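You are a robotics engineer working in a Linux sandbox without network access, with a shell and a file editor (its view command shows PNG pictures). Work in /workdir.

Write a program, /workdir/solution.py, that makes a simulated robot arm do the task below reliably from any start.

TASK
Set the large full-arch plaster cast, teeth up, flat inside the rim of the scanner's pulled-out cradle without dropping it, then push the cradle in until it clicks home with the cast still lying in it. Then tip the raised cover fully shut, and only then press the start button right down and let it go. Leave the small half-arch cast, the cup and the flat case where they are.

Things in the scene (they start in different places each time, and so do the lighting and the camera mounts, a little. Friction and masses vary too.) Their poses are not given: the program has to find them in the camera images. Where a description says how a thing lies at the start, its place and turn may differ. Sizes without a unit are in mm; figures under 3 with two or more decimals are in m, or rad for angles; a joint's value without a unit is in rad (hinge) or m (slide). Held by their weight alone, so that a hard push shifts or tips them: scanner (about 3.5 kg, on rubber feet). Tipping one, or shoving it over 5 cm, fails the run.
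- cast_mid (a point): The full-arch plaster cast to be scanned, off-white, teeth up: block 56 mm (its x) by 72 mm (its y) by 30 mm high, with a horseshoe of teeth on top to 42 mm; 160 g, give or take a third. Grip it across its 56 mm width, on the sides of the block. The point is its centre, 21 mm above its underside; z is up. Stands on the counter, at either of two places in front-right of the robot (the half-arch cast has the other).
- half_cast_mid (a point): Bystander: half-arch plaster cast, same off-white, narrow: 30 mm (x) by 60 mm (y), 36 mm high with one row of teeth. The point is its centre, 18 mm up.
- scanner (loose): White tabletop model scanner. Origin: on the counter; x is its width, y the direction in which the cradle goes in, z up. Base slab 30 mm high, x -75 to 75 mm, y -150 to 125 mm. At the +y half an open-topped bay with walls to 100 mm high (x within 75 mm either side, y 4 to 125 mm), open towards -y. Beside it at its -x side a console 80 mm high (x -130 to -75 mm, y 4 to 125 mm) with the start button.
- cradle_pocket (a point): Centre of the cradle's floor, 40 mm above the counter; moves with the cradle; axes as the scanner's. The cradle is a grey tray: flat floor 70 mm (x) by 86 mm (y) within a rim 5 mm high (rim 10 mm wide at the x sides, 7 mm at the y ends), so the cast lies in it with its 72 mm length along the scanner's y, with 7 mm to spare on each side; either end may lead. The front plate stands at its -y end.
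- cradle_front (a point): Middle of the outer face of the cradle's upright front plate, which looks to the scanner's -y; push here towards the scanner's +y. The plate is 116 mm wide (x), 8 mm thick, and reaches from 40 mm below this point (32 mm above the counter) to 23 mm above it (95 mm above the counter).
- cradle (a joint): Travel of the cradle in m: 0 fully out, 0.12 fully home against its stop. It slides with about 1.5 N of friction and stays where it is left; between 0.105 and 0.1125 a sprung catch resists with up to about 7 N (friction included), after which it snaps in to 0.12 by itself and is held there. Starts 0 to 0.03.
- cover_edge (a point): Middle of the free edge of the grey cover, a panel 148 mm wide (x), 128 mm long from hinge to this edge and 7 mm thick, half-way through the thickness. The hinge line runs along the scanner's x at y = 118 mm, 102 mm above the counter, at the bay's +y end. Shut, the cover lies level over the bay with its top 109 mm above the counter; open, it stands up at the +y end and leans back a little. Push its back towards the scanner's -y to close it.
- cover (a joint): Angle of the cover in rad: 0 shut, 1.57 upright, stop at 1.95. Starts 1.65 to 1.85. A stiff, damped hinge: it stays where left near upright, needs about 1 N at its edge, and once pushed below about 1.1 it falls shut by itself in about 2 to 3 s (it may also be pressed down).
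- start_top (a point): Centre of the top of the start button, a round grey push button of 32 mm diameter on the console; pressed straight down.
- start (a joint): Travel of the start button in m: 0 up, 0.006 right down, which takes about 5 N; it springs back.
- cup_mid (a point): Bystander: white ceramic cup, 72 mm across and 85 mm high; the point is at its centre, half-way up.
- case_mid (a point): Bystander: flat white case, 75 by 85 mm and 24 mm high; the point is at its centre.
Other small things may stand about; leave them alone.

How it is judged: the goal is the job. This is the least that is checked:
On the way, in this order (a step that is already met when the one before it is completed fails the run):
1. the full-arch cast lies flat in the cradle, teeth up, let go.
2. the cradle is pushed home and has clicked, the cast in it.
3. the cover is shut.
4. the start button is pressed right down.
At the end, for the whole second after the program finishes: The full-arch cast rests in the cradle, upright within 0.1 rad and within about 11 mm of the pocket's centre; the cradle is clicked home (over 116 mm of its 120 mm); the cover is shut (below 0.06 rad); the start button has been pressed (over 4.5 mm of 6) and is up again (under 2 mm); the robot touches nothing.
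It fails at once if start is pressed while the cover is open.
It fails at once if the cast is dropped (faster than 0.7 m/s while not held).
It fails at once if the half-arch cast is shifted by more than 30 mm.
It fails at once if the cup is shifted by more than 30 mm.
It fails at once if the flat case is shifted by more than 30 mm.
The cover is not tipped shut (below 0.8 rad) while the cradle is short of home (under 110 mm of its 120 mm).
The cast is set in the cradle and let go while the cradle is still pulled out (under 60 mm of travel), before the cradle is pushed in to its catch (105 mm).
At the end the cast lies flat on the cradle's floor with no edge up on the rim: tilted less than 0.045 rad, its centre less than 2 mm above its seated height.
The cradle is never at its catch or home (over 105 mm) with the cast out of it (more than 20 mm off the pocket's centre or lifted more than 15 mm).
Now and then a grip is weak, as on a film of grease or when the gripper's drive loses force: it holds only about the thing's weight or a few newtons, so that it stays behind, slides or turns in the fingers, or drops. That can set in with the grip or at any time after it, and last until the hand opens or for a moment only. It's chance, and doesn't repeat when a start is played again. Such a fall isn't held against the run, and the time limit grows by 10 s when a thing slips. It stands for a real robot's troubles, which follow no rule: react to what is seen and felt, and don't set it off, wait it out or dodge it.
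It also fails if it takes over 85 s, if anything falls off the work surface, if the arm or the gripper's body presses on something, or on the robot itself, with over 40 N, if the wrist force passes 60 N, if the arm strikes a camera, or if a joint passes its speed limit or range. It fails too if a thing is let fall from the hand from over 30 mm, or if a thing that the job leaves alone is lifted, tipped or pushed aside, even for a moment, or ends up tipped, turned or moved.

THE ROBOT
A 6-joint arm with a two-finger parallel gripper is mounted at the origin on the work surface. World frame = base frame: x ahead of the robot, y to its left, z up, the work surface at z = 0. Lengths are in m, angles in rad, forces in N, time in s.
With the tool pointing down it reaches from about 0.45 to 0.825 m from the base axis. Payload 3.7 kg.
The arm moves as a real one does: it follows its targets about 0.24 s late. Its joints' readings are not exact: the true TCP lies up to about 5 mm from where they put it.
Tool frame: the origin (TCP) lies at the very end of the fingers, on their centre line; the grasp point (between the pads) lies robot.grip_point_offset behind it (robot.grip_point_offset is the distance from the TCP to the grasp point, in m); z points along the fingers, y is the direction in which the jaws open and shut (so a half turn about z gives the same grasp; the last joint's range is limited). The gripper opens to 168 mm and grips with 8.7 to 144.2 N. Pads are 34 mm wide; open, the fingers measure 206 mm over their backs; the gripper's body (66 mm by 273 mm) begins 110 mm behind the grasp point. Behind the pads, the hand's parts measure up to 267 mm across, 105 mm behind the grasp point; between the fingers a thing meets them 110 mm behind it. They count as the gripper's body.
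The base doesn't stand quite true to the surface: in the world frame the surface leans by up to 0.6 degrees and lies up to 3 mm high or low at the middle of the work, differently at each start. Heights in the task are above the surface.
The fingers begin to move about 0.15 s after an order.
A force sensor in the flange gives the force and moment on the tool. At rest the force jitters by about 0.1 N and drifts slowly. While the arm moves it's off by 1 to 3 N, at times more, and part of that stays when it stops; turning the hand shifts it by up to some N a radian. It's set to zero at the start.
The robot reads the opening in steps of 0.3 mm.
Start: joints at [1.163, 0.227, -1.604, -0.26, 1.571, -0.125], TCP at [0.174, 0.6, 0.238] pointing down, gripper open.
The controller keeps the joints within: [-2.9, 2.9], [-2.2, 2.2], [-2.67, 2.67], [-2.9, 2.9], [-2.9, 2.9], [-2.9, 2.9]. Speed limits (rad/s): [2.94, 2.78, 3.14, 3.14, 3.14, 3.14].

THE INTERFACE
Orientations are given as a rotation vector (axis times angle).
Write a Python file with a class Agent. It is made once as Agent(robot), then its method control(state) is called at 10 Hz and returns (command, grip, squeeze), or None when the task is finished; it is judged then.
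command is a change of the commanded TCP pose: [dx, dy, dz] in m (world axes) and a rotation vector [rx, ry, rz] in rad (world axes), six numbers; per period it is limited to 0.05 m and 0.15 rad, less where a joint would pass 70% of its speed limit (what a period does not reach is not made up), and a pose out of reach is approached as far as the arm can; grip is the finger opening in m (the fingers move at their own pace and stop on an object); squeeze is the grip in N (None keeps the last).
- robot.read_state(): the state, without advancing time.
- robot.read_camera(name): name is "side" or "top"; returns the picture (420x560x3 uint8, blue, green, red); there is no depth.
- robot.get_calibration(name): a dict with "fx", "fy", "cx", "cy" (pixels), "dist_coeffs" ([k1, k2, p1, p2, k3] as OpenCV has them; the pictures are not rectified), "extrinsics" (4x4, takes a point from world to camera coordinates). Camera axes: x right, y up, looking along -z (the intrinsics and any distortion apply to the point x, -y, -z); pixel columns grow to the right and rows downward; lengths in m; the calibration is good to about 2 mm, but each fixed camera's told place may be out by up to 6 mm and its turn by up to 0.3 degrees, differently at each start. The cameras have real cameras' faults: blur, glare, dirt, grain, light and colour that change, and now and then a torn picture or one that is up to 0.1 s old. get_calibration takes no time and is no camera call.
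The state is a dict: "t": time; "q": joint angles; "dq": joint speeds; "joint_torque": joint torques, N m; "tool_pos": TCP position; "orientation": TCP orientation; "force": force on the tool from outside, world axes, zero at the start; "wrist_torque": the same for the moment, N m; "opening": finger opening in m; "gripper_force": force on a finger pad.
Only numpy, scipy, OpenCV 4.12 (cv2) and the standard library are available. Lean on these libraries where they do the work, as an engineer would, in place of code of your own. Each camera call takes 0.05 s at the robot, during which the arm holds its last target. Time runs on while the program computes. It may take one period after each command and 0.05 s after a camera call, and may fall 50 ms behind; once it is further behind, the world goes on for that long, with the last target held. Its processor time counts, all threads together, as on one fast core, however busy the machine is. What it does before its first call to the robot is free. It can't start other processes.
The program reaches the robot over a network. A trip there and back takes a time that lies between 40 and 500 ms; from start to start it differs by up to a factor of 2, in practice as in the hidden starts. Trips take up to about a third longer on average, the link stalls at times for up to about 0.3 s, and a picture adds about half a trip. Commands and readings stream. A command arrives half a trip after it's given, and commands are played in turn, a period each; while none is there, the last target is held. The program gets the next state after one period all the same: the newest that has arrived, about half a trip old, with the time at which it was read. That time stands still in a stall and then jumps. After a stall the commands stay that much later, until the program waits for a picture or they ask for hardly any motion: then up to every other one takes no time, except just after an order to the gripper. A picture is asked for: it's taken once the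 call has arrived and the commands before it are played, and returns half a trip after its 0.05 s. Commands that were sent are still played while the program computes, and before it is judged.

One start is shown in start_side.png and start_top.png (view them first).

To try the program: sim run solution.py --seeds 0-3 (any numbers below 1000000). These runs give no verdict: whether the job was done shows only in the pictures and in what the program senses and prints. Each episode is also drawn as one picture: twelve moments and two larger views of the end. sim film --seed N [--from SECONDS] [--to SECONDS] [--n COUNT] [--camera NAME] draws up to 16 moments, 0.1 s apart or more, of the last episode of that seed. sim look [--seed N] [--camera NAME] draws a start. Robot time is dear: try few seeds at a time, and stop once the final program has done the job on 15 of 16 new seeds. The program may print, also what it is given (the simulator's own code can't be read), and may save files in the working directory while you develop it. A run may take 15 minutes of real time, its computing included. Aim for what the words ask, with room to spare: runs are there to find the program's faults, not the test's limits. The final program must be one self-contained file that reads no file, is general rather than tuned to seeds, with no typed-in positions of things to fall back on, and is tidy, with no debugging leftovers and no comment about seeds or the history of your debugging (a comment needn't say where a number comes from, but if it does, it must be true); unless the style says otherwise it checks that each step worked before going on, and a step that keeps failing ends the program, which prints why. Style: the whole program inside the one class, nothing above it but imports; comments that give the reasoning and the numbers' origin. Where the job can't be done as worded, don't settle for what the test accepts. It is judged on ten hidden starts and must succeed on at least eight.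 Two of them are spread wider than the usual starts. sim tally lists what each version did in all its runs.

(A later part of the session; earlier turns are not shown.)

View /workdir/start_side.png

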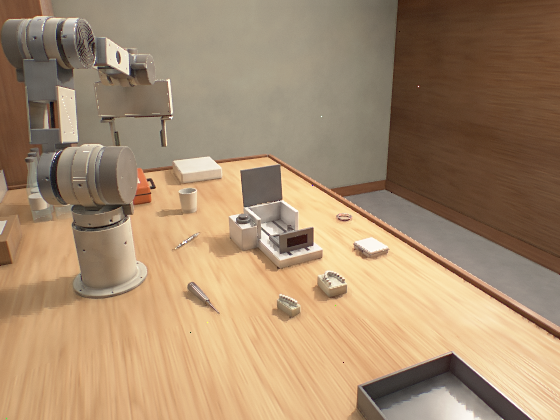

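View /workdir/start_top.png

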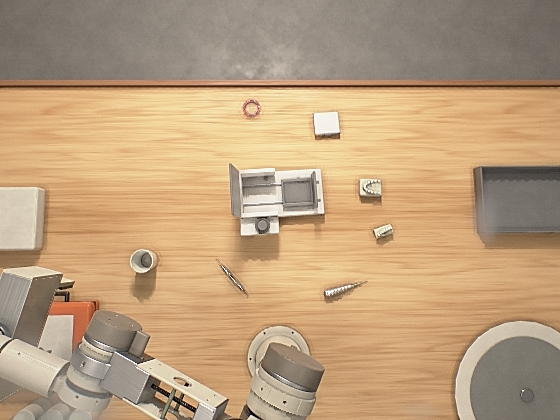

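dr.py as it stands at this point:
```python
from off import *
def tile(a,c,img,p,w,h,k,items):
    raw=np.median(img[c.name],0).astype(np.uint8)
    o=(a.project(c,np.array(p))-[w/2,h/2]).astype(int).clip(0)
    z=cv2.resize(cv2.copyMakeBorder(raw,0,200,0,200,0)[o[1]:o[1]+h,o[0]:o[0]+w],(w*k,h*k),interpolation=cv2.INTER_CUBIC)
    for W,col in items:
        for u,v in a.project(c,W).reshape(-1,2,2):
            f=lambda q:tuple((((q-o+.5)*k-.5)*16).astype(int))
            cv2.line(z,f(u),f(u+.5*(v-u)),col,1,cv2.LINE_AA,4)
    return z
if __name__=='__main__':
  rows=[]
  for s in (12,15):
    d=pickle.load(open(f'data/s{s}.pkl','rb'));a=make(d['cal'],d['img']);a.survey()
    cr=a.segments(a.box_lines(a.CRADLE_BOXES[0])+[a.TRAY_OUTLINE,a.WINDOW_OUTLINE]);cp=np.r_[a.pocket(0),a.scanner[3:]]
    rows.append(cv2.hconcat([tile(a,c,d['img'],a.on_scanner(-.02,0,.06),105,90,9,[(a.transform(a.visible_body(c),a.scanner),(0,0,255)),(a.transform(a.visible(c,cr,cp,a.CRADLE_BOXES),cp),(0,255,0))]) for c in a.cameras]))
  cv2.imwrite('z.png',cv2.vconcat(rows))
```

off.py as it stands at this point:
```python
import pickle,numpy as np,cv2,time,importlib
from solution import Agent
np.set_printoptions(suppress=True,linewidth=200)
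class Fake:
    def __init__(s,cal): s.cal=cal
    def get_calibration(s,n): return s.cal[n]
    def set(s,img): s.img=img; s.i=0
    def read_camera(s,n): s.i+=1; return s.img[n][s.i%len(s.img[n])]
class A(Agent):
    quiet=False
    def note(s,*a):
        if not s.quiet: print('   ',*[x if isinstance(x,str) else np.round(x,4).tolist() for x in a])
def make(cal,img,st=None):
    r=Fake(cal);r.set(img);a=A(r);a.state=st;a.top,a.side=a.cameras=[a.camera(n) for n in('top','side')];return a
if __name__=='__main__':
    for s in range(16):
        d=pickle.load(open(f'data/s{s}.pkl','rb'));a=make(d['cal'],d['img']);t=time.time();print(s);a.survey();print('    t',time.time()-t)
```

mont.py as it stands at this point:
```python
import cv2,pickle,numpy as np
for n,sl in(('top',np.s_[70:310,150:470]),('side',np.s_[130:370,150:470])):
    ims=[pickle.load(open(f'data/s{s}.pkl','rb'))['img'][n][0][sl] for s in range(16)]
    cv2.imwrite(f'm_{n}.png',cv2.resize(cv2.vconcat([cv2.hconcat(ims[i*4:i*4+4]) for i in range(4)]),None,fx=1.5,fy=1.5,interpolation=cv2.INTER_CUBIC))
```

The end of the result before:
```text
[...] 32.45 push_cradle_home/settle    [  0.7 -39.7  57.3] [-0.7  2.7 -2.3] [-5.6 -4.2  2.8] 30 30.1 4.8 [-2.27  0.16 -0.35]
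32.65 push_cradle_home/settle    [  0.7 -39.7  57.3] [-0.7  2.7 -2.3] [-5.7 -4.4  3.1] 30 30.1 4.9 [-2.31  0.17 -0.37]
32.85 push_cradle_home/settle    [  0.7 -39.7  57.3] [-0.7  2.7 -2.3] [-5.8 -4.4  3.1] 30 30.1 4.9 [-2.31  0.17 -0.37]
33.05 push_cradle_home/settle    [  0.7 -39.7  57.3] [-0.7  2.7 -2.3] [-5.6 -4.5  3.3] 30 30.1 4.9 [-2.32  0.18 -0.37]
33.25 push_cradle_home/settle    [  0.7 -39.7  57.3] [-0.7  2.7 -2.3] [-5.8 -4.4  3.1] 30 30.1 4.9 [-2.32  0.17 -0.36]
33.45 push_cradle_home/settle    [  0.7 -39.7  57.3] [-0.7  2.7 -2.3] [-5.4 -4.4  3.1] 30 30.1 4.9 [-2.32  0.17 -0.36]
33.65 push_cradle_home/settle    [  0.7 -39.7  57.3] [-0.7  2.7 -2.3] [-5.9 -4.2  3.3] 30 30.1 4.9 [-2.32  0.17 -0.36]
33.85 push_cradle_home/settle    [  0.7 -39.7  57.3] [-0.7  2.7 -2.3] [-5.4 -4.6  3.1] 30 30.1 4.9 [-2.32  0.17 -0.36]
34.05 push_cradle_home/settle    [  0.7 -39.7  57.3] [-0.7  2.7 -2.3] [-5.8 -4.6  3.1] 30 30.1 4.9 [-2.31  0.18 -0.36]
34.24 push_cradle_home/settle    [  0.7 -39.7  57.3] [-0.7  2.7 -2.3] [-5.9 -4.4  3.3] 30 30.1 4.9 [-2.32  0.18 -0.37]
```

```bash
cd /workdir; cat > v.py <<'E'
from dr import *
import sys
d=pickle.load(open(f'runs/r{sys.argv[1]}.pkl','rb'));a=make(d['cal'],d['looks'][0]['img']);a.quiet=True;a.survey()
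rows=[]
for i in map(int,sys.argv[2:]):
    l=d['looks'][i];print(l['by'],l['st']['t'])
    rows.append(cv2.hconcat([tile(a,c,l['img'],a.on_scanner(-.02,0,.06),110,85,8,[]) for c in a.cameras]))
cv2.imwrite('z.png',cv2.vconcat(rows))
E
python3 v.py 1 3 4
```

View /workdir/z.png

```text
load_cast 21.0917
push_cradle_home 29.4833
```

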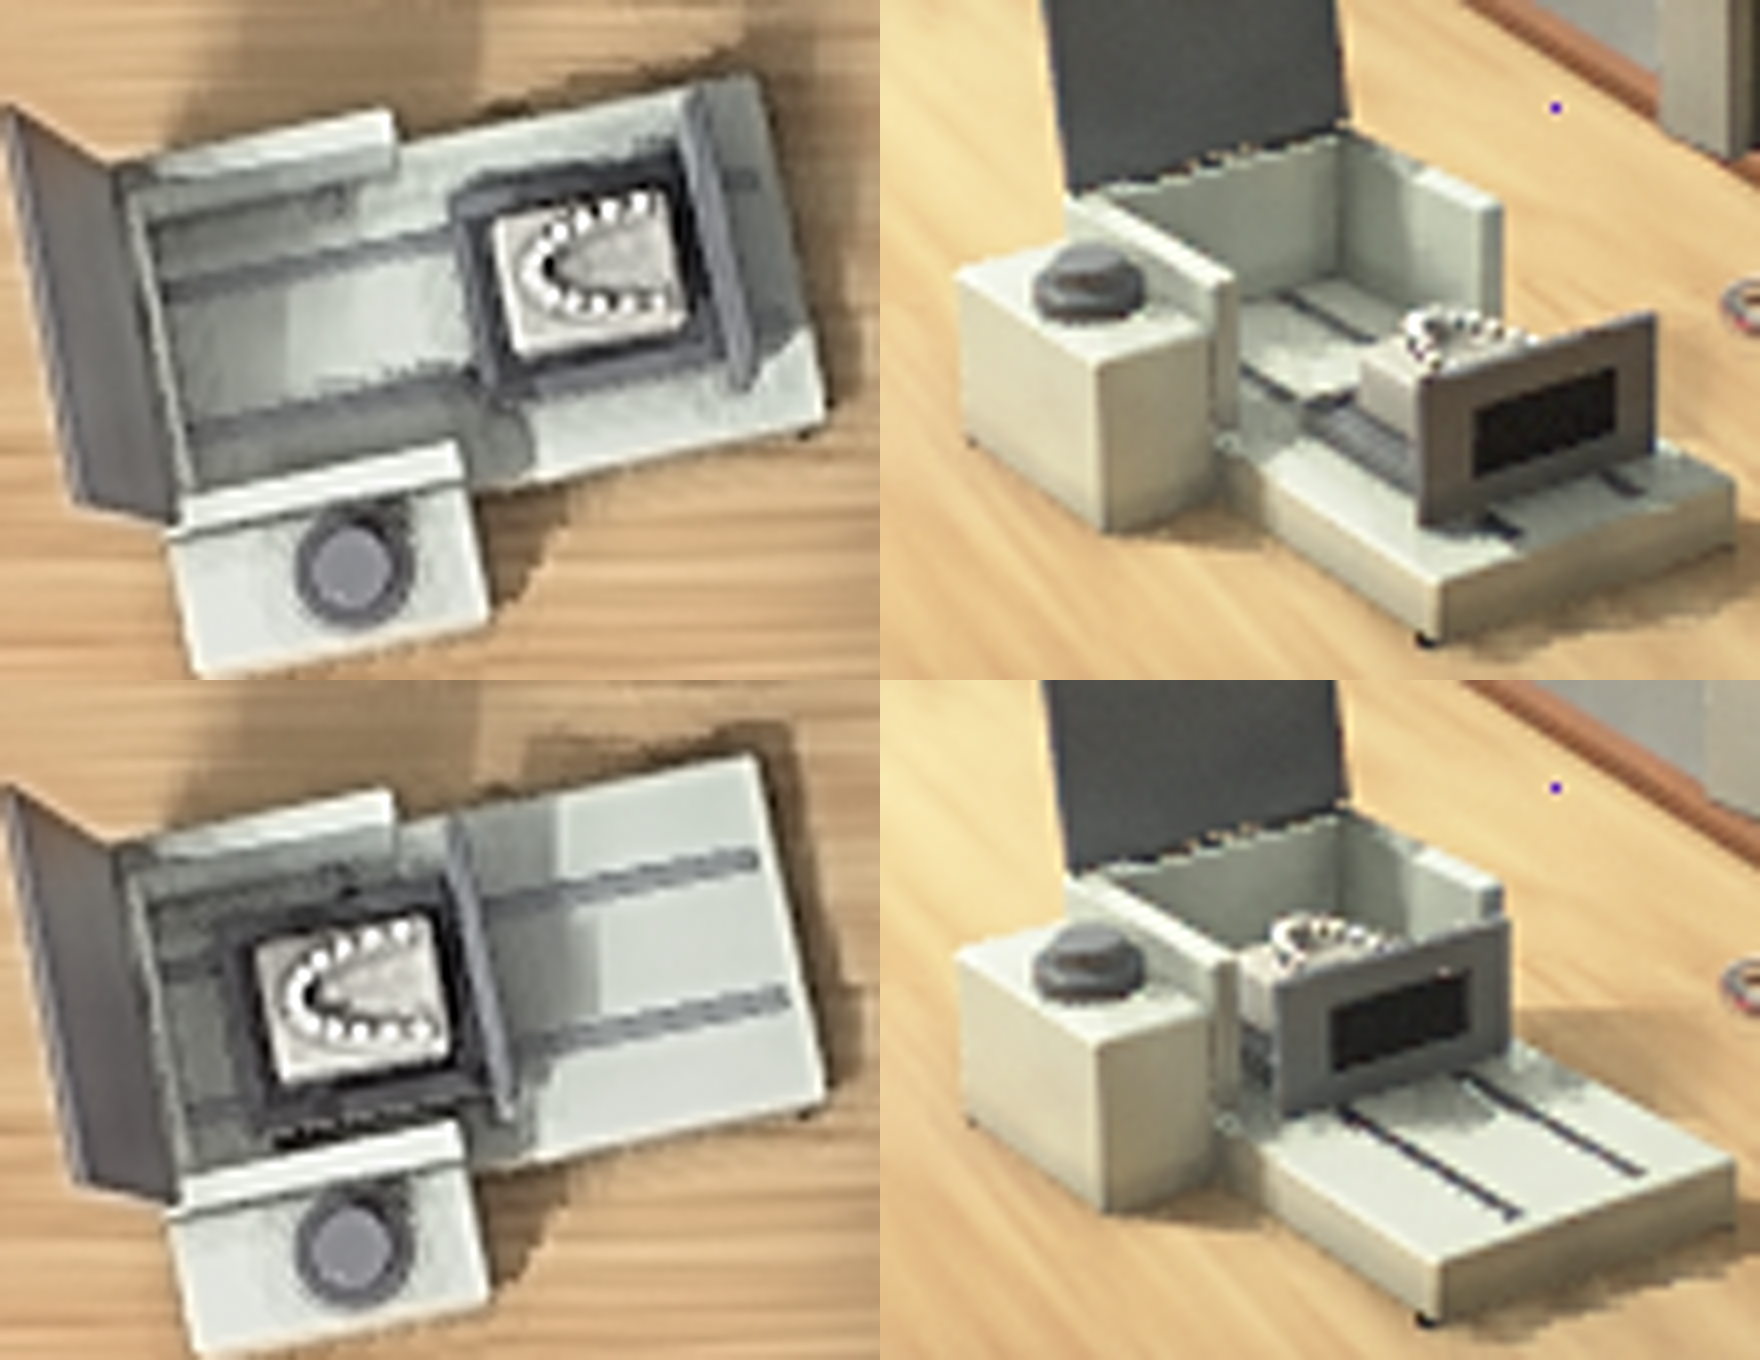

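```bash
cd /workdir; cat > t5.py <<'E'
from off import *
A.quiet=True
L=[[tuple({63:62,-63:-62,113:114}.get(v,v) for v in p) for p in l] for l in A.BODY_LINES]
A.BODY_BOXES=[tuple({63:62,-63:-62,113:114}.get(v,v) for v in p) for p in A.BODY_BOXES]
A.BODY_LINES=L+[[(-102+24*np.cos(t),55+24*np.sin(t),81) for t in np.linspace(np.pi,2*np.pi,5)]]
As=[]
for s in range(16):
    d=pickle.load(open(f'data/s{s}.pkl','rb'));a=make(d['cal'],d['img']);a.look(3);a.find_scanner();As.append(a)
T=np.arange(-.01,.045,.0005)
cues={'rear':(0,[[(45,50,45),(-45,50,45)]],1),'win':(1,[A.WINDOW_OUTLINE],1),
'plate':(1,[[(-58,-58,95),(-58,-58,32),(58,-58,32),(58,-58,95)],[(58,-50,95),(-58,-50,95)]],1)}
tiles=[]
def ridge(a,pts,P):
    l=a.sample(a.top,a.project(a.top,a.transform(pts,P)))[...,0];r=l[...,1:].min(-1)-l[...,0];return np.mean(r/(abs(r)+.05),1)
for s,a in enumerate(As):
    P=a.scanner+np.outer(-.07+T,np.r_[a.along(1),0,0,0])
    sc=[a.edge_score(a.cameras[k],a.segments(l),P,dk) for k,l,dk in cues.values()]
    sc.append(ridge(a,np.array([[(x,42+e,41) for e in(0,4.5,-4.5)] for x in np.linspace(-30,30,20)])/1e3,P))
    print(s,[round(1e3*T[x.argmax()].item(),1) for x in sc],sc[-1].max().round(2),'sum',round(1e3*T[sum(sc).argmax()],1))
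    X,Y=np.meshgrid(np.arange(-70,70,.4),np.arange(75,-85,-.4));G=np.dstack([X,Y,X*0+43])/1e3
    im=a.sample(a.top,a.project(a.top,a.transform(G,P[sum(sc).argmax()]))[0])[...,0]
    im=cv2.cvtColor(cv2.normalize(im,None,0,255,cv2.NORM_MINMAX).astype(np.uint8),cv2.COLOR_GRAY2BGR)
    for y in(50,43,-43): im[int((75-y)/.4),::6]=(0,0,255)
    tiles.append(im)
cv2.imwrite('z.png',cv2.vconcat([cv2.hconcat(tiles[i*4:i*4+4]) for i in range(4)]))
E
python3 t5.py
```

View /workdir/z.png

```text
0 [23.5, 20.0, 20.5, 23.0] 0.49 sum 23.0
1 [11.0, 8.5, 9.5, 8.0] 0.57 sum 8.5
2 [12.5, 15.5, 11.5, 17.0] 0.7 sum 16.0
3 [-1.0, 3.0, 0.5, 0.0] 0.58 sum 0.0
4 [18.5, 16.5, 17.0, 17.0] 0.55 sum 17.0
5 [0.0, -3.0, -3.5, 1.0] 0.55 sum 1.0
6 [30.0, 31.0, 31.5, 28.5] 0.19 sum 29.0
7 [8.5, 5.5, 4.0, 6.0] 0.61 sum 6.5
8 [31.5, 25.0, 26.0, 34.5] 0.64 sum 34.0
9 [16.0, 19.5, 19.5, 20.0] 0.6 sum 19.5
10 [17.5, 14.5, 12.0, 14.5] 0.65 sum 14.5
11 [5.5, 3.5, 4.0, 2.0] 0.33 sum 2.5
12 [19.0, 5.0, 5.5, 20.0] 0.59 sum 19.5
13 [1.0, -2.5, -4.0, 1.5] 0.65 sum 1.5
14 [23.0, 19.0, 24.0, 16.5] 0.46 sum 26.5
15 [19.0, 13.5, 13.5, 15.5] 0.44 sum 16.0
```

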